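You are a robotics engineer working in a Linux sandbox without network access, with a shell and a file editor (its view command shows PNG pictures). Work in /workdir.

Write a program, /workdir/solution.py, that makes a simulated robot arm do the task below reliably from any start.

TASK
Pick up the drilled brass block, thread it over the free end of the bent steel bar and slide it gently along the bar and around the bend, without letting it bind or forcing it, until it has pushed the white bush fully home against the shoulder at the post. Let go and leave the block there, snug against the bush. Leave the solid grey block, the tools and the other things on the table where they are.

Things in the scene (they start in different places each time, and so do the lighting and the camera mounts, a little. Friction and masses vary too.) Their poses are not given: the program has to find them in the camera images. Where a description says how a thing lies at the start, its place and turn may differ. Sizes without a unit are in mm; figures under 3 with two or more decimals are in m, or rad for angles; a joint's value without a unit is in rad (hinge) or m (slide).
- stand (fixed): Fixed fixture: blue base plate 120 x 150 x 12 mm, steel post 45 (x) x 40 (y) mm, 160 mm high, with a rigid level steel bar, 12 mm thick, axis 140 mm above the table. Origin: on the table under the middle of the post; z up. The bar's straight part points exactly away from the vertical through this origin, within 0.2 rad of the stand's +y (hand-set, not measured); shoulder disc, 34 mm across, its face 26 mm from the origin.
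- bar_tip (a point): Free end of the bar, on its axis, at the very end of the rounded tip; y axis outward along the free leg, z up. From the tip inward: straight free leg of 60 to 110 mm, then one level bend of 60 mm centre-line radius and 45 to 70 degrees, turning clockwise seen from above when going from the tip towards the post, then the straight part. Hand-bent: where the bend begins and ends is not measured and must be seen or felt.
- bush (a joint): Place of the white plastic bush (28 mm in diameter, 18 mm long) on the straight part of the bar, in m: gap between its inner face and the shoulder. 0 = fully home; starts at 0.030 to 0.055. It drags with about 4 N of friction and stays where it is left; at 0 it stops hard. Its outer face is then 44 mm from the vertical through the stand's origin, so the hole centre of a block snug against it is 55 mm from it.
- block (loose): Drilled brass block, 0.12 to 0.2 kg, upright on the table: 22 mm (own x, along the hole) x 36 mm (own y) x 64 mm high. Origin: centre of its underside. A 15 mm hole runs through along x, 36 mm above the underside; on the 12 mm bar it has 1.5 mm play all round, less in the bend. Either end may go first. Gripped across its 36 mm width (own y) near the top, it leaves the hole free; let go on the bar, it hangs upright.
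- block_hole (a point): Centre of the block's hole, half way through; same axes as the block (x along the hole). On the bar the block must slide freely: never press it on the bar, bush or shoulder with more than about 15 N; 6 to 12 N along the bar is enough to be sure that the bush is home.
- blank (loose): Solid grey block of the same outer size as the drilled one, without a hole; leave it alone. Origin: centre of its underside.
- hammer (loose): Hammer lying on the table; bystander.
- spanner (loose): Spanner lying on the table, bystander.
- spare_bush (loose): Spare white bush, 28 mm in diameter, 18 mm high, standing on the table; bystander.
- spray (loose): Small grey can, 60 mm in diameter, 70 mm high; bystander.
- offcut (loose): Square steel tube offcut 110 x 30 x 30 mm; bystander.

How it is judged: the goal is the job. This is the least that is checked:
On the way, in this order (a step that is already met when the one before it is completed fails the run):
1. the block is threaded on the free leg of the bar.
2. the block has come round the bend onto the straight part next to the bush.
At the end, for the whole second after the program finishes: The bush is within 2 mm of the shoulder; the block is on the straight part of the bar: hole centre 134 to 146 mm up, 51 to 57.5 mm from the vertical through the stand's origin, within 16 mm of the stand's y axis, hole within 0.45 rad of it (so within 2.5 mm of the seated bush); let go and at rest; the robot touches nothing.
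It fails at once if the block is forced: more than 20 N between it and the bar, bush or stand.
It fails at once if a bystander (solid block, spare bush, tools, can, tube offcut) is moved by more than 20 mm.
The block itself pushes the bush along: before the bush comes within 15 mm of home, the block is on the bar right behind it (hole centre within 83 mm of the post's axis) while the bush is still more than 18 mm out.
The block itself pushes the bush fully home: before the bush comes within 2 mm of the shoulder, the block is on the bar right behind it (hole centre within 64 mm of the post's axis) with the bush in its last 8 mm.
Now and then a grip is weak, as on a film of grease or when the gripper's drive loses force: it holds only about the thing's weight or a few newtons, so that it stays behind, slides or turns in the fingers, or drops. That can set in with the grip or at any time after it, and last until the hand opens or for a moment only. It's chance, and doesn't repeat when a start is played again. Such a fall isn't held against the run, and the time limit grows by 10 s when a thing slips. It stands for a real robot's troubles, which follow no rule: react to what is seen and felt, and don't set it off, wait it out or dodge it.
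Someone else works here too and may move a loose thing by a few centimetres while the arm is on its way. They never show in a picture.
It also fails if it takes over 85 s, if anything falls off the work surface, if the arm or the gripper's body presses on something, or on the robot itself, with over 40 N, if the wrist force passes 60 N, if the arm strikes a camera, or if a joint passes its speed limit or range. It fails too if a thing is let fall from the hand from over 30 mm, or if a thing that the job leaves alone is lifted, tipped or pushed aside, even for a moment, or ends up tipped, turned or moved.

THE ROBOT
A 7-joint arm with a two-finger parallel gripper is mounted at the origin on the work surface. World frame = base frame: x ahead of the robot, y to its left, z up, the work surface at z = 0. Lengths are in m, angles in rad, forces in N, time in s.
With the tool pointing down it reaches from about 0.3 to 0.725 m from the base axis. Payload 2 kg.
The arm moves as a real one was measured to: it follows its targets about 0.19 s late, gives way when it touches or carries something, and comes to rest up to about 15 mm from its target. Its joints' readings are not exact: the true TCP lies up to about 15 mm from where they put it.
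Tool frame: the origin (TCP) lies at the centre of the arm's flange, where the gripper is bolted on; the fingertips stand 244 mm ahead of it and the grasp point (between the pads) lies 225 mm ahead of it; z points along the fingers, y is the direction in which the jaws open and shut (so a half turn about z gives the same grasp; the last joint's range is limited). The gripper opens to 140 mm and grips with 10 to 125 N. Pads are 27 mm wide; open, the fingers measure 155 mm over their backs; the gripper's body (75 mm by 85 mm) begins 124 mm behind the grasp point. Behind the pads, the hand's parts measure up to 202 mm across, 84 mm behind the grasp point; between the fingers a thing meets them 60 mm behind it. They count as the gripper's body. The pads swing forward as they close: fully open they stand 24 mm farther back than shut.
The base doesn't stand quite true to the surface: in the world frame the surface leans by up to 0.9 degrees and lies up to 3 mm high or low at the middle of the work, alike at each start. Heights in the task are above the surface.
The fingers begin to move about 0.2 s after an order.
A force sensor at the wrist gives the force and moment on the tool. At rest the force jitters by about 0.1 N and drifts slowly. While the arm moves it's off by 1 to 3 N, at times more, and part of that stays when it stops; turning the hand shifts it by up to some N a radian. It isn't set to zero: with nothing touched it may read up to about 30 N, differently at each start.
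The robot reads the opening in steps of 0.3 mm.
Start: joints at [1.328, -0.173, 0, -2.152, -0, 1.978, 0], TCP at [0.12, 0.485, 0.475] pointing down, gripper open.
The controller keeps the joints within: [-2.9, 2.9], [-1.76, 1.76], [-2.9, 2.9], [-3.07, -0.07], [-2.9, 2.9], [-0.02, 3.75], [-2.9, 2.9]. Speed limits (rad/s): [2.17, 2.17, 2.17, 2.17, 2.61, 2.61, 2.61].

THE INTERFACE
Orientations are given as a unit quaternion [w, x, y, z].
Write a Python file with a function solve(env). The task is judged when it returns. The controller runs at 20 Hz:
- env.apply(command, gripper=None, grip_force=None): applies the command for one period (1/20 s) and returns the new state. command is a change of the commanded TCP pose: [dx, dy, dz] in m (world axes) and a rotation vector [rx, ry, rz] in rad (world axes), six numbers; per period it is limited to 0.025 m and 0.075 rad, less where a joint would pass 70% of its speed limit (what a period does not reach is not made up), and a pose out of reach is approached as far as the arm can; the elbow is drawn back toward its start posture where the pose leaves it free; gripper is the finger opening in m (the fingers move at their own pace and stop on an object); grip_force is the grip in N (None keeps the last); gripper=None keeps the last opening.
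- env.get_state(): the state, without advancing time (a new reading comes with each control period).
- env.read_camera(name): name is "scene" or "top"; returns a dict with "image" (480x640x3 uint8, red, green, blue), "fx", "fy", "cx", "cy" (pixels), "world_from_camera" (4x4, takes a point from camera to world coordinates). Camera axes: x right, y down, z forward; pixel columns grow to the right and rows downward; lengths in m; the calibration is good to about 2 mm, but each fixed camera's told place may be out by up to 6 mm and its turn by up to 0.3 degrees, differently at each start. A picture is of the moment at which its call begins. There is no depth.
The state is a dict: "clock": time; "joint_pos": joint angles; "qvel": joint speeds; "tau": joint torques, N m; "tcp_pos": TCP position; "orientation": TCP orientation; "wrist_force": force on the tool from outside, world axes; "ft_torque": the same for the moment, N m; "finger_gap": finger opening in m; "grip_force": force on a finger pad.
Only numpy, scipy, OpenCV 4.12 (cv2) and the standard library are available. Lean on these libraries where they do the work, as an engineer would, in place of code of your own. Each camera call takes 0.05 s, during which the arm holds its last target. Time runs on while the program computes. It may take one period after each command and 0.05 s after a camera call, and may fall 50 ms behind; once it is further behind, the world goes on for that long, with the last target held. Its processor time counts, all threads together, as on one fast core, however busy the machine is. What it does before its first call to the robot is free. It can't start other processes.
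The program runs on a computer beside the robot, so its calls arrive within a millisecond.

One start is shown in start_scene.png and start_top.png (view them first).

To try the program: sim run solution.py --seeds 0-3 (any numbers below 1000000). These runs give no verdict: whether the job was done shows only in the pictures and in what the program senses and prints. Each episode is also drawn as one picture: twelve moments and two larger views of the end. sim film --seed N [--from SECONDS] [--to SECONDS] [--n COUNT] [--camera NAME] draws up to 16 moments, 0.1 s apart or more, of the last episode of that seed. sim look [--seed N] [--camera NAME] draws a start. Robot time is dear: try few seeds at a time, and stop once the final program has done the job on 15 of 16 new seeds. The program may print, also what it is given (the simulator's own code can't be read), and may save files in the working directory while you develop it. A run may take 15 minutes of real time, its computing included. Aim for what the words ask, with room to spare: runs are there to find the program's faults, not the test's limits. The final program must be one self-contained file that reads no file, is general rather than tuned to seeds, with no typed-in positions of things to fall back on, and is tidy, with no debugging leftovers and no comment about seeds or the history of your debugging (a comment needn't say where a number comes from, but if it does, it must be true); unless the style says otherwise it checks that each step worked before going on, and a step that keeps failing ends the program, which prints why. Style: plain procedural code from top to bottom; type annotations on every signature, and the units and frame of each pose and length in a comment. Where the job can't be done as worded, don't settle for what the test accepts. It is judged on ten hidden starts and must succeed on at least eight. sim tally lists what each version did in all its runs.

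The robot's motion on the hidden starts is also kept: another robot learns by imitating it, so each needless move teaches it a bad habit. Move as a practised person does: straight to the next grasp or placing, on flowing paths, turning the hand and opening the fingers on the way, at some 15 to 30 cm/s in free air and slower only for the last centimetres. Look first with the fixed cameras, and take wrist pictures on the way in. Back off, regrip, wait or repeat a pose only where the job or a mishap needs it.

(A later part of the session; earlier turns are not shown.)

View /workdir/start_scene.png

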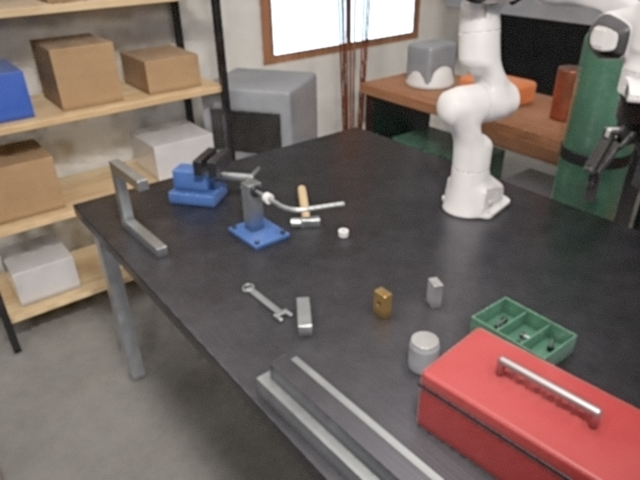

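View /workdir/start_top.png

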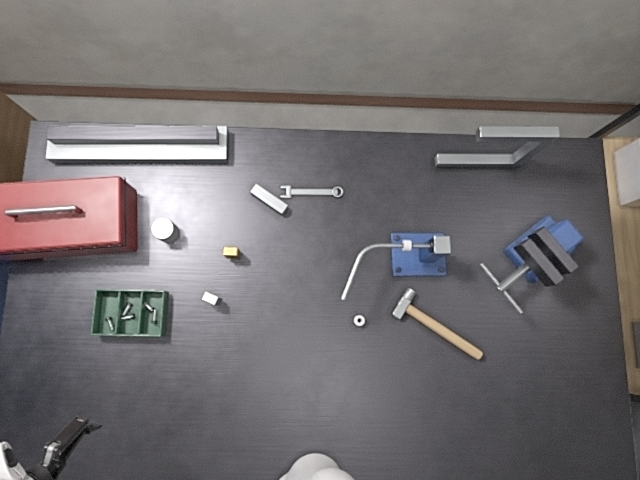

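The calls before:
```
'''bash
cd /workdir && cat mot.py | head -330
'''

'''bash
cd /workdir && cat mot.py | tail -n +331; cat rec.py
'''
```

```text


class Grasp(NamedTuple):
    """A way to hold the block. The hole frame lies at the hole's centre, x the way the block will travel along
    the bar, z the side that will be up."""
    hole: Pose    # the hole frame in the tool frame, m
    block: Pose   # the block's centre and axes in the hole frame, m
    width: float  # between the pads, m


@dataclass
class Rig:
    """The robot, its cameras and what has been learnt about them. The arm frame is the world as the joint readings
    give it; 'world' is the world as the top camera sees it."""
    env: Any
    state: dict
    target: Pose  # tool pose wanted, m, arm frame
    sent: list[tuple[float, Pose]]  # time (s) and tool pose (m, arm frame) of the recent commands
    trim: Array = field(default_factory=lambda: np.zeros(6))         # command less target, m and rad
    offset: Array = field(default_factory=lambda: np.zeros(3))       # world less arm frame near the hand, m
    scene_shift: Array = field(default_factory=lambda: np.zeros(3))  # correction of the scene camera's place, m
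    free: list[tuple] = field(default_factory=list)                  # tool axes, force (N), laden: in free air
    pace: float = 0.0                                                # along the bar, m/s
    threaded: bool = False
    width: float = 0.0                                               # of the held block, m; 0 with an empty hand


def compose(a: Pose, b: Pose) -> Pose:
    return Pose(a.position + a.axes @ b.position, a.axes @ b.axes)


def inverse(a: Pose) -> Pose:
    return Pose(-a.axes.T @ a.position, a.axes.T)


def read_pose(state: dict) -> Pose:
    """The tool pose (m, arm frame) in a state."""
    axes = Rotation.from_quat(np.roll(state["orientation"], -1)).as_matrix()
    return Pose(state["tcp_pos"] + FLANGE_TO_GRASP * axes[:, 2], axes)


def tool_pose(rig: Rig) -> Pose:
    """Where the tool is, m, world."""
    position, axes = read_pose(rig.state)
    return Pose(position + rig.offset, axes)


def command(rig: Rig, goal: Pose, gripper: Optional[float] = None, firmness: Any = 1.0) -> None:
    """One control period towards a tool pose (m, world). The arm's shortfall against the commands it should have
    reached by now is added as a trim, at a rate set by firmness (0 to 1, or six such), so that contact isn't fought."""
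    rig.state = rig.env.get_state()
    now, clock = read_pose(rig.state), rig.state["clock"]
    shortfalls = np.array([np.r_[pose.position - now.position, turn_vector(pose.axes @ now.axes.T)]
                           for _, pose in rig.sent])
    shortfall = np.array([np.interp(clock - LAG, [t for t, _ in rig.sent], column) for column in shortfalls.T])
    rig.trim += 0.3 * firmness * (shortfall - rig.trim)
    rig.target = Pose(goal.position - rig.offset, goal.axes)
    last = rig.sent[-1][1]
    twist = turn_vector(turn(rig.trim[3:]) @ goal.axes @ last.axes.T)
    twist *= min(1.0, 0.074 / (np.linalg.norm(twist) + 1e-9))
    axes = turn(twist) @ last.axes
    swing = FLANGE_TO_GRASP * (axes[:, 2] - last.axes[:, 2])
    step = rig.target.position + rig.trim[:3] - last.position - swing
    step *= min(1.0, 0.0245 / (np.linalg.norm(step) + 1e-9))
    rig.sent = rig.sent[-7:] + [(clock, Pose(last.position + step + swing, axes))]
    rig.state = rig.env.apply(np.r_[step, twist], gripper, GRIP)
    if rig.width and abs(rig.state["finger_gap"] - rig.width) > 0.0045:
        rig.width = 0.0
        raise Mishap("the block slipped out of the fingers")


def free_step(rig: Rig, goal: Pose, gripper: Optional[float] = None) -> None:
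    """One control period in free air. The trim learns more slowly at speed, where the joints lag unevenly."""
    command(rig, goal, gripper, firmness=1 / (1 + np.abs(rig.state["qvel"][:4]).max() / 0.2))
    rig.free.append((read_pose(rig.state).axes, rig.state["wrist_force"], rig.width > 0))


def wanted_pose(rig: Rig) -> Pose:
    """The tool pose last asked for, m, world."""
    return Pose(rig.target.position + rig.offset, rig.target.axes)


def jaw_heading(axes: Array) -> float:
    """Heading (rad) of the level direction square to the jaws, cut where the last joint's range ends."""
    return float((np.arctan2(axes[0, 1], -axes[1, 1]) + 2.75) % (2 * np.pi) - 2.75)


def ease(x: Any) -> Any:
    x = np.clip(x, 0, 1)
    return x * x * (3 - 2 * x)


def plan(start: Pose, via: list[Array], goal: Pose, speed: float, turn_after: float = 0.0) -> list[Pose]:
    """Tool poses (m, world), one for each control period, along a smooth curve that is drawn towards the via points,
    at up to speed (m/s). The hand starts to turn after turn_after metres, the way round that the last joint can.
    In a wide turn it leans less on the way, which keeps the wrist from straightening."""
    corners = np.array([start.position, *via, goal.position])
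    degree = min(2, len(corners) - 1)
    knots = np.r_[np.zeros(degree), np.linspace(0, 1, len(corners) - degree + 1), np.ones(degree)]
    curve = BSpline(knots, corners, degree)(np.linspace(0, 1, 100))
    covered = np.r_[0, np.cumsum(np.linalg.norm(np.diff(curve, axis=0), axis=1) + 1e-9)]
    phases = np.linspace(0, 1, 101)
    progress = np.cumsum(ease(phases / 0.3) * ease((1 - phases) / 0.3))
    progress /= progress[-1]
    begin = np.interp(min(turn_after / covered[-1], 0.4), progress, phases)
    swing = jaw_heading(goal.axes) - jaw_heading(start.axes)
    tilt = turn_vector((turn(swing * UP) @ start.axes).T @ goal.axes)
    duration = max(1.4 * covered[-1] / speed, 1.15 * np.hypot(swing, np.linalg.norm(tilt)) / (1 - begin),
                   np.sqrt(7 * covered[-1]), 0.2)
    poses = []
    for phase in np.linspace(0, 1, int(duration / PERIOD) + 2)[1:]:
        along, turned = np.interp([phase, (phase - begin) / (1 - begin)], phases, progress)
        axes = turn(turned * swing * UP) @ start.axes @ turn(turned * tilt)
        upright = min(0.5, 0.45 * abs(swing)) * np.sin(np.pi * turned) * np.array([-axes[1, 2], axes[0, 2], 0])
        poses.append(Pose(np.array([np.interp(along * covered[-1], covered, column) for column in curve.T]),
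                          turn(upright) @ axes))
    return poses


def rehearse(q: Array, path: list[Pose]) -> tuple[Array, Array, float]:
    """Run through a path (m, world) roughly as the controller would. Returns the last joint angles, the periods each
    pose should get for no joint to hurry, and how far (rad) the joints' ranges or the arm's reach are strained."""
    periods, strain = [], 0.0
    for pose in path[1::2] + path[-1:]:
        frames = joint_frames(q)
        flange = pose.position - FLANGE_TO_GRASP * pose.axes[:, 2]
        miss = np.r_[flange - frames[7, :3, 3], turn_vector(pose.axes @ frames[7, :3, :3].T)]
        spins = frames[:7, :3, 2]
        jacobian = np.hstack([np.cross(spins, frames[7, :3, 3] - frames[:7, :3, 3]), spins]).T
        pull = 0.05 * (POSTURE - q) * [0, 1, 1, 1, 1, 1, 0]
        step = pull + jacobian.T @ np.linalg.solve(jacobian @ jacobian.T + 3e-4 * np.eye(6), miss - jacobian @ pull)
        q = q + step
        periods += 2 * [max(1.0, np.max(np.abs(step) / (2 * PERIOD * JOINT_PACE)))]
        strain = max(strain, np.max(JOINT_LOW + 0.08 - q), np.max(q - JOINT_HIGH + 0.08), q[3] + 1.2)
    return q, gaussian_filter1d(maximum_filter1d(periods[:len(path)], 7), 2.0), strain


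def follow(rig: Rig, path: list[Pose], gripper: Optional[float] = None, bump: float = 15.0) -> None:
    """Move along a planned path (m, world) through free air. A jump of the force by bump (N) stops the arm."""
    usual, times = rig.state["wrist_force"], np.cumsum(rehearse(rig.state["joint_pos"], path)[1])
    for index in np.interp(np.linspace(times[0], times[-1], round(times[-1])), times, np.arange(len(path))):
        a, b, share = path[int(index)], path[min(int(index) + 1, len(path) - 1)], index % 1
        free_step(rig, Pose(a.position + share * (b.position - a.position),
                            turn(share * turn_vector(b.axes @ a.axes.T)) @ a.axes), gripper)
        if np.linalg.norm(rig.state["wrist_force"] - usual) > bump:
            command(rig, tool_pose(rig), firmness=0.0)
            raise Mishap("the hand bumped into something")
        usual = usual + 0.1 * (rig.state["wrist_force"] - usual)


def settle(rig: Rig, tolerance: float, limit: float) -> None:
    """Let the arm catch up with its target to within tolerance (m), for at most limit seconds."""
    for _ in range(round(limit / PERIOD)):
        if np.linalg.norm(read_pose(rig.state).position - rig.target.position) < tolerance:
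            return
        free_step(rig, wanted_pose(rig))


def wait(rig: Rig, seconds: float) -> None:
    for _ in range(round(seconds / PERIOD)):
        free_step(rig, wanted_pose(rig))


def look(rig: Rig) -> tuple[list[View], list[View], Pose]:
    """Top and scene pictures; the same pair for what moves with the hand, the scene camera being shifted by the
    hand's motion between the two; and the tool pose (m, world) in the top picture."""
    rig.state = rig.env.get_state()
    tool = tool_pose(rig)
    shot = rig.env.read_camera("top")
    rig.state = rig.env.get_state()
    moved = tool_pose(rig).position - tool.position
    scene = shifted(make_view(rig.env.read_camera("scene")), rig.scene_shift)
    top = make_view(shot)
    return [top, scene], [top, shifted(scene, -moved)], tool


def sight_hand(rig: Rig, hand_views: list[View], empty: list[View], tool: Pose) -> Pose:
    """Correct rig.offset by where the fingers are seen. Returns the corrected tool pose (m, world)."""
    shift = locate_fingers(hand_views, empty, tool, rig.state, 0.009)
    rig.offset = rig.offset + shift
    return Pose(tool.position + shift, tool.axes)


def robot_boxes(rig: Rig, tool: Pose) -> list[Box]:
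    """The parts of the robot that may hide the block; the fingers are padded, as their place is not exact."""
    fingers = [box._replace(size=box.size + [0.006, 0, 0.006]) for box in finger_boxes(tool, rig.state["finger_gap"])]
    return fingers[:2] + fingers[4:6] + arm_boxes(rig.state["joint_pos"], rig.offset)


def bar_points(bar: Bar) -> Array:
    """Points (m, world) all along the bar's centre line."""
    return bar_line(bar, np.linspace(0, bar_length(bar), 60))[0]


def above(pick: Pose, bar: Bar, rise: float) -> Array:
    """The point (m, world) rise metres up the way to a pick pose: straight up, or near the bar along the hand."""
    near = np.linalg.norm((bar_points(bar) - pick.position)[:, :2], axis=1).min() < 0.05
    return pick.position + rise * (pick.axes[:, 2] / pick.axes[2, 2] if near else UP)


def path_to_hover(start: Pose, pick: Pose, bar: Bar) -> list[Pose]:
    """Path (m, world) to the place over a pick pose where the fingertips are clear of everything on the table."""
    rise = HOVER - pick.position[2]
    far = np.linalg.norm(above(pick, bar, rise) - start.position) > 0.1
    return plan(start, [above(pick, bar, rise + 0.08)] if far else [], Pose(above(pick, bar, rise), pick.axes), 0.3)


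def path_down(start: Pose, pick: Pose, bar: Bar) -> list[Pose]:
    """Path (m, world) from the hover to a pick pose, making up any sideways miss first."""
    rise = HOVER - pick.position[2]
    return plan(start, [above(pick, bar, rise - 0.002), above(pick, bar, rise - 0.02)], pick, 0.14)


def path_to_tip(start: Pose, grasp: Grasp, bar: Bar) -> list[Pose]:
    """Path (m, world) up over the things on the table and round to the front of the bar's tip."""
    lined_up = hole_on_bar(bar, bar_length(bar) + STANDOFF)
    goal = compose(lined_up, inverse(grasp.hole))
    aside = np.clip(0.15 * (start.position - goal.position) @ lined_up.axes[:, 1], -0.03, 0.03)
    via = [above(start, bar, 0.04), above(start, bar, goal.position[2] + 0.012 - start.position[2]),
           goal.position + lined_up.axes @ [-0.055, aside, 0.005]]
    return plan(start, via, goal, 0.25, turn_after=0.06)


def hole_frame(block: Pose, grasp: Grasp) -> Pose:
    return compose(block, inverse(grasp.block))


def grasp_pose(block: Pose, grasp: Grasp) -> Pose:
    """Tool pose (m, world) that holds the block with this grasp."""
    return compose(hole_frame(block, grasp), inverse(grasp.hole))


def tip_depth(tool_axes: Array) -> float:
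    """How far (m) the pads' lowest corner is below the grasp point."""
    return float(0.019 * abs(tool_axes[2, 2]) + 0.0135 * abs(tool_axes[2, 0]))


def possible_grasps(block: Pose, lean: float) -> list[Grasp]:
    """Grasps with level jaws that leave the hole free. The hand leans back from the way of travel, so that the
    top camera sees the block and the hand stays clear of the post."""
    grasps, floor = [], block.position[2] - np.abs(block.axes[2]) @ BLOCK / 2
    for end, quarter, half_turn in itertools.product((0, np.pi), range(4), (0, np.pi)):
        frame = turn(end * UP) @ turn([quarter * np.pi / 2, 0, 0])  # the hole frame's axes in the block's
        leaning = turn([0, -lean, 0]) @ turn([np.pi, 0, 0]) @ turn(half_turn * UP)  # the tool's in the hole frame
        axes = block.axes @ frame @ leaning
        if abs(axes[2, 1]) < 0.6 and axes[2, 2] < -0.55:
            _, width, height = np.abs(frame.T) @ BLOCK
            centre = frame.T @ [0, 0, -HOLE_ABOVE_CENTRE]
            point = centre + [-0.002, 0, height / 2 - 0.015]
            up = (block.axes @ frame)[2]
            clearance = block.position[2] + up @ (point - centre) - tip_depth(axes) - floor
            point = point + up * max(0.005 - clearance, 0)
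            grasps.append(Grasp(inverse(Pose(point, leaning)), Pose(centre, frame.T), float(width)))
    return grasps


def choose_grasp(rig: Rig, block: Pose, bar: Bar, eye: Array) -> Grasp:
    """The quickest grasp of the block (m, world) that is well within reach, keeps the hand off the bar, holds the
    block upright if it can, and shows the fingers to the top camera at eye (m, world)."""
    now, rod = wanted_pose(rig), bar_points(bar)

    def cost(grasp: Grasp) -> float:  # s, with the drawbacks counted as time
        pick = grasp_pose(block, grasp)
        approach = path_to_hover(now, pick, bar)
        approach += path_down(approach[-1], pick, bar)
        carry = path_to_tip(pick, grasp, bar)
        q, reaching, strain = rehearse(rig.state["joint_pos"], approach)
        _, carrying, more_strain = rehearse(q, carry)
        pads = pick.position + np.outer([-0.03, 0, 0.03], pick.axes[:, 1])
        hand = np.array([0.032, grasp.width / 2 + 0.05, 0.16])  # half sizes of a box round the hand, m, tool frame
        brushes = any((np.abs((rod - pose.position) @ pose.axes - [0, 0, -0.145]) < hand).all(1).any()
                      for pose in (approach + carry[:-8])[::3])
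        return ((reaching.sum() + carrying.sum()) * PERIOD + 40 * (strain + more_strain) + 15 * brushes
                + 10 * (1 - grasp.block.axes[2, 2]) + hidden(eye, pads, arm_boxes(q, np.zeros(3))).mean())

    tip = hole_on_bar(bar, bar_length(bar))
    lean = np.clip(0.38 - unit(eye - tip.position) @ tip.axes[:, 0], 0.40, 0.52)  # rad, enough to be seen past
    lies_flat = abs(block.axes[2, 0]) > 0.7
    return min(possible_grasps(block, 0.68 if lies_flat else lean), key=cost)


def open_hand(rig: Rig, opening: float) -> None:
    """Open the fingers to opening (m) where they are."""
    rig.width = 0.0
    for _ in range(16):
        command(rig, wanted_pose(rig), opening, firmness=0.0)
        if rig.state["finger_gap"] > opening - 0.008:
            return
    raise Mishap("the fingers did not open")


def close_on(rig: Rig, block: Pose, grasp: Grasp) -> Grasp:
    """Close the fingers, gently enough not to knock the block (m, world). Returns the grasp as it came out."""
    for _ in range(2):
        for opening in grasp.width + JAW_ROOM - 0.006 * np.arange(1, 21):
            command(rig, wanted_pose(rig), max(opening, grasp.width - SQUEEZE), firmness=0.0)
            if rig.state["grip_force"] > WEAK_GRIP:
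                break
        if abs(rig.state["finger_gap"] - grasp.width) > 0.004:
            raise Mishap("the fingers did not close on the block")
        if rig.state["grip_force"] > WEAK_GRIP:
            rig.width = grasp.width
            hole = compose(inverse(tool_pose(rig)), hole_frame(block, grasp)).position
            hole[1] = grasp.hole.position[1]  # the jaws centre the block
            return grasp._replace(hole=Pose(hole, grasp.hole.axes))
        open_hand(rig, grasp.width + JAW_ROOM)
    raise Mishap("the grip is weak")


def look_again(views: list[View], block: Pose, cover: list[Box]) -> Pose:
    """The pose (m, world) of the block on the table, which someone may have moved since it was seen at block.
    The height of a fallen block, and which end is its top, are less sure, and are looked at afresh."""
    fallen = block.axes[2, 2] < 0.9
    rough, sure = search_block(views, [block], np.array([0.06, 0.06, 0.0041 * fallen]), 0.001, cover), 0.04
    if np.linalg.norm(rough.block.position - block.position) > 0.005:
        guesses = [Pose(rough.block.position, turn(yaw * UP) @ block.axes) for yaw in np.linspace(-1.5, 1.5, 11)]
        rough, sure = search_block(views, guesses, np.array([0.0101, 0.0101, 0.0]), 0.001, cover), 0.3
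    if rough.strength < BRASS_SEEN:
        raise Mishap("the block is no longer in sight")
    spread = np.r_[0.003, 0.003, 0.002 if fallen else 0.0003, 0.002 + sure * np.abs(block.axes[2])]
    block = fit_block(views, rough, spread, 0.001, cover).block
    return right_way_up(views, block, cover) if fallen else block


def pick_up(rig: Rig, block: Pose, bar: Bar, empty: list[View]) -> tuple[Pose, Grasp]:
    """Go to the block (m, world) on the table, look at it and at the fingers once more from just above, and grip it.
    Returns where it stood and the grasp."""
    for _ in range(4):
        grasp = choose_grasp(rig, block, bar, empty[0].eye)
        follow(rig, path_to_hover(wanted_pose(rig), grasp_pose(block, grasp), bar), grasp.width + JAW_ROOM)
```

```text
        views, hand_views, tool = look(rig)
        tool = sight_hand(rig, hand_views, empty, tool)
        before, block = block, look_again(views, block, robot_boxes(rig, tool))
        print('hover', rig.offset*1e3, block.position, (block.position-before.position)*1e3)
        turned = np.trace(block.axes @ before.axes.T) < 1 + 2 * np.cos(0.2)
        if np.linalg.norm(block.position - before.position) < 0.04 and not turned:
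            follow(rig, path_down(wanted_pose(rig), grasp_pose(block, grasp), bar), bump=7.0)
            settle(rig, 0.003, 0.5)
            return block, close_on(rig, block, grasp)
    raise Mishap("the block does not stay put")


def find_in_hand(views: list[View], expected: Pose, jaws: Array, cover: list[Box]) -> Pose:
    """The pose (m, world) of the held block, which may have slid or turned about the jaws' direction."""
    reach, loose = np.full(3, 0.0161), 0.025
    rough = search_block(views, [expected], reach, 0.0015, cover)
    turned = search_block(views, [Pose(expected.position, turn(pitch * jaws) @ expected.axes)
                                  for pitch in (-0.5, -0.25, 0.25, 0.5)], reach, 0.0015, cover)
    print('inhand', rough.strength, turned.strength)
    if turned.strength > rough.strength + 0.05:
        rough, loose = turned, 0.15
    if rough.strength < BRASS_SEEN:
        raise Mishap("the block is not seen in the fingers")
    spread = np.r_[np.full(3, 0.004), np.maximum(loose * np.abs(jaws @ expected.axes), 0.02)]
    return fit_block(views, rough, spread, 0.002, cover).block


def measure_hold(rig: Rig, grasp: Grasp) -> Grasp:
    """Look at the held block, correct rig.offset by where it is and return the grasp with the turn it has."""
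    _, views, tool = look(rig)
    expected = compose(tool, grasp.hole)
    block = find_in_hand(views, compose(expected, grasp.block), tool.axes[:, 1], robot_boxes(rig, tool))
    hole = hole_frame(block, grasp)
    print('held', (hole.position - expected.position)*1e3, np.degrees(turn_vector(expected.axes.T@hole.axes)))
    rig.offset = rig.offset + hole.position - expected.position
    return grasp._replace(hole=Pose(grasp.hole.position, tool.axes.T @ hole.axes))


def make_feeler(rig: Rig) -> Callable[[], Array]:
    """A function that gives the contact force (N, world), zeroed on the latest readings in free air. Part of the
    sensor's zero turns with the hand; that part is fitted to all the readings in free air and left out."""
    axes, forces, laden = map(np.array, zip(*rig.free))
    terms = np.concatenate([axes, np.broadcast_to(np.eye(3), axes.shape), laden[:, None, None] * UP[:, None]], 2)
    terms = terms.reshape(-1, 7)
    turning = np.linalg.solve(terms.T @ terms + np.diag([1, 1, 1, 0, 0, 0, 1e-3]), terms.T @ forces.ravel())[:3]
    zero = (forces - axes @ turning)[-6:].mean(0)
    return lambda: rig.state["wrist_force"] - read_pose(rig.state).axes @ turning - zero


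def glance(rig: Rig, grasp: Grasp) -> float:
    """How far (m) ahead of its reckoned place on the bar the top camera sees the held block; 0 if it is hidden."""
    tool = tool_pose(rig)
    hole, cover = compose(tool, grasp.hole), robot_boxes(rig, tool)
    view = make_view(rig.env.read_camera("top"))
    points, outward = block_edges(view, compose(hole, grasp.block), cover)
    if len(points) < 10:
        print('  glance', len(points))
        return 0.0
    shifts = grid_shifts(np.array([0.0141, 0.0041, 0.0]), 0.0005) - [0.008, 0, 0]
    scores = edge_scores(view, points, outward, shifts @ hole.axes.T, face_outline) / len(points)
    print('  glance', len(points), round(float(scores.max()),2), shifts[scores.argmax()]*1e3)
    return float(shifts[scores.argmax(), 0]) if scores.max() > 0.6 else 0.0


def slide(rig: Rig, grasp: Grasp, bar: Bar, feel: Callable, end: float, limit: float) -> tuple[float, float]:
    """Push the block along the bar until its hole is end metres from the post's axis, or limit (N) no longer moves it.
    The hand yields to sideways forces and turns with the bar, so that the block doesn't bind. The joint readings
    drift as the hand turns, so from the bend on the block is followed by sight. Returns the place reached (m) and
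    the push there (N)."""
    tip, bend = bar_length(bar), (bar.straight, bar_length(bar) - bar.leg)
    places = [SEATED + 0.004, SEATED + 0.02, bend[0] - 0.005, bend[0] + 0.005, bend[1] + 0.005, bend[1] + 0.025,
              tip - 0.015, tip + 0.003]
    speeds = [0.016, 0.05, 0.05, 0.032, 0.035, 0.07, 0.07, 0.022]  # m/s at those places
    s = place_on_bar(bar, compose(wanted_pose(rig), grasp.hole).position)  # where the hole is sent, m
    force, recent, weak, sighted = np.zeros(3), [], 0, np.inf
    for _ in range(400):
        reached = place_on_bar(bar, compose(tool_pose(rig), grasp.hole).position)
        ahead = hole_on_bar(bar, reached).axes[:, 0]
        force = force + 0.6 * (feel() - force)
        push = -force @ ahead
        side = force + push * ahead
        sideways = np.linalg.norm(side)
        recent = recent[-5:] + [(rig.state["clock"], read_pose(rig.state).position, push)]
        speed = (recent[-1][1] - recent[0][1]) @ ahead / max(recent[-1][0] - recent[0][0], 0.05)
        DBG.append((rig.state['clock'], s, reached, push, side @ np.cross(UP, ahead), side[2], rig.pace, np.degrees(turn_vector(hole_on_bar(bar, reached).axes.T @ compose(tool_pose(rig), grasp.hole).axes))[2], *rig.offset, rig.state['grip_force']))
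        if reached < end or (len(recent) == 6 and speed < 0.0016 and np.mean([r[2] for r in recent]) > limit - 1):
            return reached, push
        weak = weak + 1 if rig.state["grip_force"] < WEAK_GRIP else 0
        if weak > 3 and reached < tip - 0.02:
            raise Mishap("the grip has gone weak")

        period = PERIOD
        if SEATED + 0.012 < reached < min(bend[1], sighted - 0.016):
            lead = 0.8 * glance(rig, grasp)
            if lead < -0.007:
                raise Mishap("the block stayed behind in the fingers")
            rig.offset, s, reached = rig.offset + lead * ahead, s - lead, reached - lead
            sighted, period = reached, 2 * PERIOD

        rig.offset = rig.offset - period * YIELD * side * max(0.0, 1 - 0.7 / (sideways + 1e-9))
        cruise = np.interp(reached - LAG * rig.pace, places, speeds) * np.clip(1.5 - sideways / 6, 0, 1)
        rig.pace = min(rig.pace + 0.008, cruise, 1.4 * YIELD * (limit - push))
        s -= period * rig.pace
        soon = reached - (LAG + period - 0.07) * np.clip(speed, 0, max(rig.pace, 0))
        hole = Pose(hole_on_bar(bar, s).position, hole_on_bar(bar, soon).axes)
        firmness = np.repeat([max(0.0, 1 - np.linalg.norm(force) / 2.5), 0.4], 3)
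        command(rig, compose(hole, inverse(grasp.hole)), firmness=firmness)
    raise Mishap("the block makes no headway")


def thread(rig: Rig, grasp: Grasp, bar: Bar, fallen: bool) -> tuple[Grasp, Callable]:
    """Carry the block to the bar, line it up by sight and slip the hole over the tip, which centres it.
    If the tip meets the block's face instead, try beside that spot; for a block that had fallen over, first where
    the hole is if its ends were mistaken. Returns the grasp and the feeler."""
    tip = bar_length(bar)
    lined_up = hole_on_bar(bar, tip + STANDOFF)
    follow(rig, path_to_tip(wanted_pose(rig), grasp, bar))
    aims = [(0, 0, 0), (0, 0, 0.005), (0, 0, -0.005), (0, 0.005, 0), (0, -0.005, 0)]  # m, hole frame
    if fallen:
        aims.insert(1, 2 * HOLE_ABOVE_CENTRE * grasp.block.axes[:, 2])
    for aim in aims:
        settle(rig, 0.004, 0.3)
        grasp = measure_hold(rig, grasp)
        rig.offset = rig.offset - lined_up.axes @ aim
        follow(rig, plan(wanted_pose(rig), [], compose(hole_on_bar(bar, tip + 0.019), inverse(grasp.hole)), 0.05))
        settle(rig, 0.0025, 0.4)
        feel, rig.pace = make_feeler(rig), 0.0
        reached, push = slide(rig, grasp, bar, feel, tip + 0.001, 6.0)
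        print('thread', rig.state['clock'], (reached - tip)*1e3, push)
        if reached < tip + 0.001 and push < 2.5:
            return grasp, feel
        rig.target = read_pose(rig.state)
        follow(rig, plan(wanted_pose(rig), [], compose(lined_up, inverse(grasp.hole)), 0.06))
    raise Mishap("the hole does not find the tip")


def push_home(rig: Rig, grasp: Grasp, bar: Bar, feel: Callable) -> None:
    """Slide the block round the bend and push the bush until it stops against the shoulder."""
    reached, push = slide(rig, grasp, bar, feel, SEATED - 0.012, SEAT_FORCE)
    print('home', rig.state['clock'], reached*1e3, push)
    if reached < SEATED - 0.012:
        raise Mishap("the block stayed behind in the fingers")
    if reached > SEATED + 0.008:
        raise Mishap("the block stuck on the way")


def let_go(rig: Rig, grasp: Grasp) -> None:
    """Take the push off, so that the hand doesn't spring forward, and open the fingers."""
    start, now, rig.width = wanted_pose(rig), tool_pose(rig), 0.0
    for share in (0.4, 0.8, 1.0, 1.0):
        command(rig, Pose(start.position + 0.85 * share * (now.position - start.position), start.axes), firmness=0.0)
    open_hand(rig, grasp.width + JAW_ROOM)


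def withdraw(rig: Rig, distance: float) -> None:
    """Draw the hand back along its own axis by distance (m)."""
    pose = wanted_pose(rig)
    follow(rig, plan(pose, [], Pose(pose.position - distance * pose.axes[:, 2], pose.axes), 0.2))


def hanging_rolls(grasp: Grasp) -> list[float]:
    """Turns about the bar (rad) that the block may have once let go: it swings unless it was held upright."""
    return [0.0] if grasp.block.axes[2, 2] > 0.9 else list(np.arange(-5, 7) * np.pi / 6)


def check_home(rig: Rig, grasp: Grasp, bar: Bar) -> float:
    """See that the block hangs where it does when snug against the seated bush. Returns how far (m) short of that
    it is seen, which is good to a few mm."""
    if grasp.block.axes[2, 2] < 0.9:
        wait(rig, 2.0)
    views, _, tool = look(rig)
    seen = find_on_bar(views, bar, (SEATED, SEATED + 0.04), hanging_rolls(grasp), robot_boxes(rig, tool))
    if seen is None:
        raise Mishap("the block is not seen at the bush")
    gap = place_on_bar(bar, hole_centre(seen.block)) - SEATED
    print('gap', gap*1e3, seen.strength, hole_centre(seen.block)[2])
    if gap > 0.005:
        raise Mishap(f"the block hangs {gap * 1000:.0f} mm short of home")
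    return gap


def regrip_on_bar(rig: Rig, block: Pose, bar: Bar) -> tuple[Grasp, Callable]:
    """Take hold of the block (m, world) where it hangs on the bar. Returns the grasp and the feeler."""
    hole, now = hole_on_bar(bar, place_on_bar(bar, hole_centre(block))), tool_pose(rig)
    quarter = turn([round(turn_vector(hole.axes.T @ block.axes)[0] / (np.pi / 2)) * np.pi / 2, 0, 0])
    block = Pose(hole.position - 0.0015 * UP - HOLE_ABOVE_CENTRE * (hole.axes @ quarter)[:, 2], hole.axes @ quarter)
    grasp = max(possible_grasps(block, 0.48), key=lambda g: np.trace(grasp_pose(block, g).axes.T @ now.axes))
    open_hand(rig, grasp.width + JAW_ROOM)
    follow(rig, plan(wanted_pose(rig), [], grasp_pose(block, grasp), 0.1), bump=8.0)
    settle(rig, 0.0015, 0.6)
    wait(rig, 0.15)
    feel, rig.pace = make_feeler(rig), 0.0
    return close_on(rig, block, grasp), feel


def put_back(rig: Rig, grasp: Grasp, block: Pose) -> None:
    """Set the held block down where it was picked up (block: m, world), feeling for the table."""
    start, place = wanted_pose(rig), grasp_pose(block, grasp)
    via = [start.position - 0.05 * compose(start, grasp.hole).axes[:, 0], np.r_[place.position[:2], 0.17],
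           place.position + 0.07 * UP]
    follow(rig, plan(start, via, Pose(place.position + 0.02 * UP, place.axes), 0.2), bump=8.0)
    wait(rig, 0.4)
    feel = make_feeler(rig)
    for height in np.arange(0.02, -0.035, -0.0015):
        command(rig, Pose(place.position + height * UP, place.axes), firmness=0.0)
        if feel()[2] > 3.0:
            return
    raise Mishap("the block found no table under it")


def empty_hand(rig: Rig, grasp: Optional[Grasp], block: Pose) -> None:
    """After a mishap, open the hand where that is safe: on the bar, or where the block (m, world) was picked up."""
    if rig.width and rig.threaded:
        let_go(rig, grasp)
    elif rig.width:
        put_back(rig, grasp, block)
    open_hand(rig, max(rig.state["finger_gap"], (grasp.width if grasp else BLOCK[1]) + JAW_ROOM))


def find_again(rig: Rig, rolls: list[float], bar: Bar, empty: list[View]) -> Optional[tuple[Pose, bool]]:
    """With the hand empty, find the block (m, world) after a mishap, and say whether it hangs on the bar."""
    pose = wanted_pose(rig)
    if pose.position[2] < 0.1:
        follow(rig, plan(pose, [], Pose(above(pose, bar, HOVER - pose.position[2]), pose.axes), 0.15))
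    at_bar = np.linalg.norm(bar_points(bar) - tool_pose(rig).position, axis=1).min() < 0.045
    s = place_on_bar(bar, tool_pose(rig).position)
    for _ in range(3):
        wait(rig, 0.2 if rig.threaded else 0.7)
        views, hand_views, tool = look(rig)
        if at_bar or rig.threaded:
            tool = sight_hand(rig, hand_views, empty, tool)
        cover = robot_boxes(rig, tool)
        hanging = find_on_bar(views, bar, (s - 0.09, s + 0.07), rolls, cover) if at_bar or rig.threaded else None
        if hanging and hanging.strength > 0.65:
            return hanging.block, True
        resting = find_on_table(views, cover, True, 0.002)
        if hanging and (not resting or resting.strength < hanging.strength + 0.08):
            return hanging.block, True
        if at_bar or not resting:
            withdraw(rig, 0.07)
        if resting:
            return resting.block, False
    return None


DBG = []


def solve(env: Any) -> None:
    """Do the job, printing each mishap and how it ended."""
    cv2.setNumThreads(1)
    state = env.get_state()
    rig = Rig(env, state, read_pose(state), [(state["clock"], read_pose(state))])

    # Find the bar and the block, and the shifts (m, world) that make the scene camera agree with the top one at each.
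    empty = look(rig)[0]
    found = find_bar(*empty)
    if found is None:
        print("Stopped: the stand and its bar are not in sight.")
        return
    bar, bar_shift = found
    empty[1] = shifted(empty[1], bar_shift)
    seen = find_on_table(empty, arm_boxes(state["joint_pos"], rig.offset), False, 0.003)
    if seen is None:
        print("Stopped: the brass block is not in sight.")
        return
    block, table_shift, grasp = seen.block, bar_shift - seen.slack, None
    rig.offset = USUAL_OFFSET + 0.35 * bar_shift  # a first guess: the truth is likely between the two cameras
    print(np.array(bar), seen.block.position, rig.offset*1e3)

    for attempt in range(ATTEMPTS):
        try:
            if attempt > 0:
                empty_hand(rig, grasp, block)
                rig.scene_shift = bar_shift if rig.threaded else table_shift
                whereabouts = find_again(rig, hanging_rolls(grasp) if grasp else [0.0], bar, empty)
                if whereabouts is None:
                    print("Stopped: the block is nowhere to be seen.")
                    return
                block, rig.threaded = whereabouts
                print('found', block.position, block.axes[2], rig.threaded)

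            if rig.threaded:
                grasp, feel = regrip_on_bar(rig, block, bar)
            else:
                rig.scene_shift = table_shift
                block, grasp = pick_up(rig, block, bar, empty)
                rig.scene_shift = bar_shift
                grasp, feel = thread(rig, grasp, bar, fallen=block.axes[2, 2] < 0.9)
                rig.threaded = True

            push_home(rig, grasp, bar, feel)
            let_go(rig, grasp)
            withdraw(rig, 0.09)
            gap = check_home(rig, grasp, bar)
            print(f"Done: the bush stopped hard, and the block is seen {gap * 1000:+.1f} mm from its home.")
            return
        except Mishap as mishap:
            print(f"At {rig.state['clock']:.1f} s {mishap}.")
    print(f"Stopped: {ATTEMPTS} attempts ended in the mishaps above.")


import pickle, time, traceback
np.set_printoptions(precision=3, suppress=True)
_solve = solve
class _Env:
    def __init__(s, env): s.env=env; s.log=[]; s.pics=[]
    def get_state(s): return s.env.get_state()
    def apply(s,c,g=None,f=None):
        st=s.env.apply(c,g,f); s.log.append((np.array(c),g,st)); return st
    def read_camera(s,n):
        st=s.env.get_state(); c=s.env.read_camera(n)
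        if _in: s.pics.append((n,st,c))
        return c
_look=look
_looks=[];_in=[]
def look(rig):
    _in.append(1); r=_look(rig); _in.clear(); _looks.append((rig.offset.copy(),rig.scene_shift.copy(),rig.width,r[2].position,r[2].axes)); return r
_calls=[]
def _wrap(name):
    f=globals()[name]
    def g(*a,**k):
        r=f(*a,**k); _calls.append((name,len(_looks)-1,_plain(a[2:] if name=='locate_fingers' else a[1:]),_plain(r))); return r
    globals()[name]=g
def _plain(x):
    if isinstance(x,(tuple,list)): return [_plain(y) for y in x]
    return x
for _n in ('locate_fingers','fit_block','search_block'): _wrap(_n)
_close=close_on
def close_on(rig,block,grasp):
    r=_close(rig,block,grasp); _calls.append(('close',len(_looks)-1,_plain([block,grasp]),_plain(r))); return r
def solve(env):
    e=_Env(env); key=int(abs(env.get_state()['wrist_force'][0])*1e5); print('key',key)
    try: _solve(e)
    except Exception: print(traceback.format_exc()[-500:])
    gf=np.array([l[2]['grip_force'] for l in e.log]);t=np.array([l[2]['clock'] for l in e.log]);gap=np.array([l[2]['finger_gap'] for l in e.log])
    w=(gf<30)&(gap<.0375)
    print('weak at',t[w][[0,-1]] if w.any() else None,gf[w].min() if w.any() else '',w.sum(), 'gaps',[(float(round(t[i],1)),float(round(d,2))) for i,d in enumerate(np.diff(t)) if d>.08])
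    pickle.dump((e.log,e.pics,globals().get('DBG',[]),_looks,_calls),open(f'data/r{key}.pkl','wb'))
```

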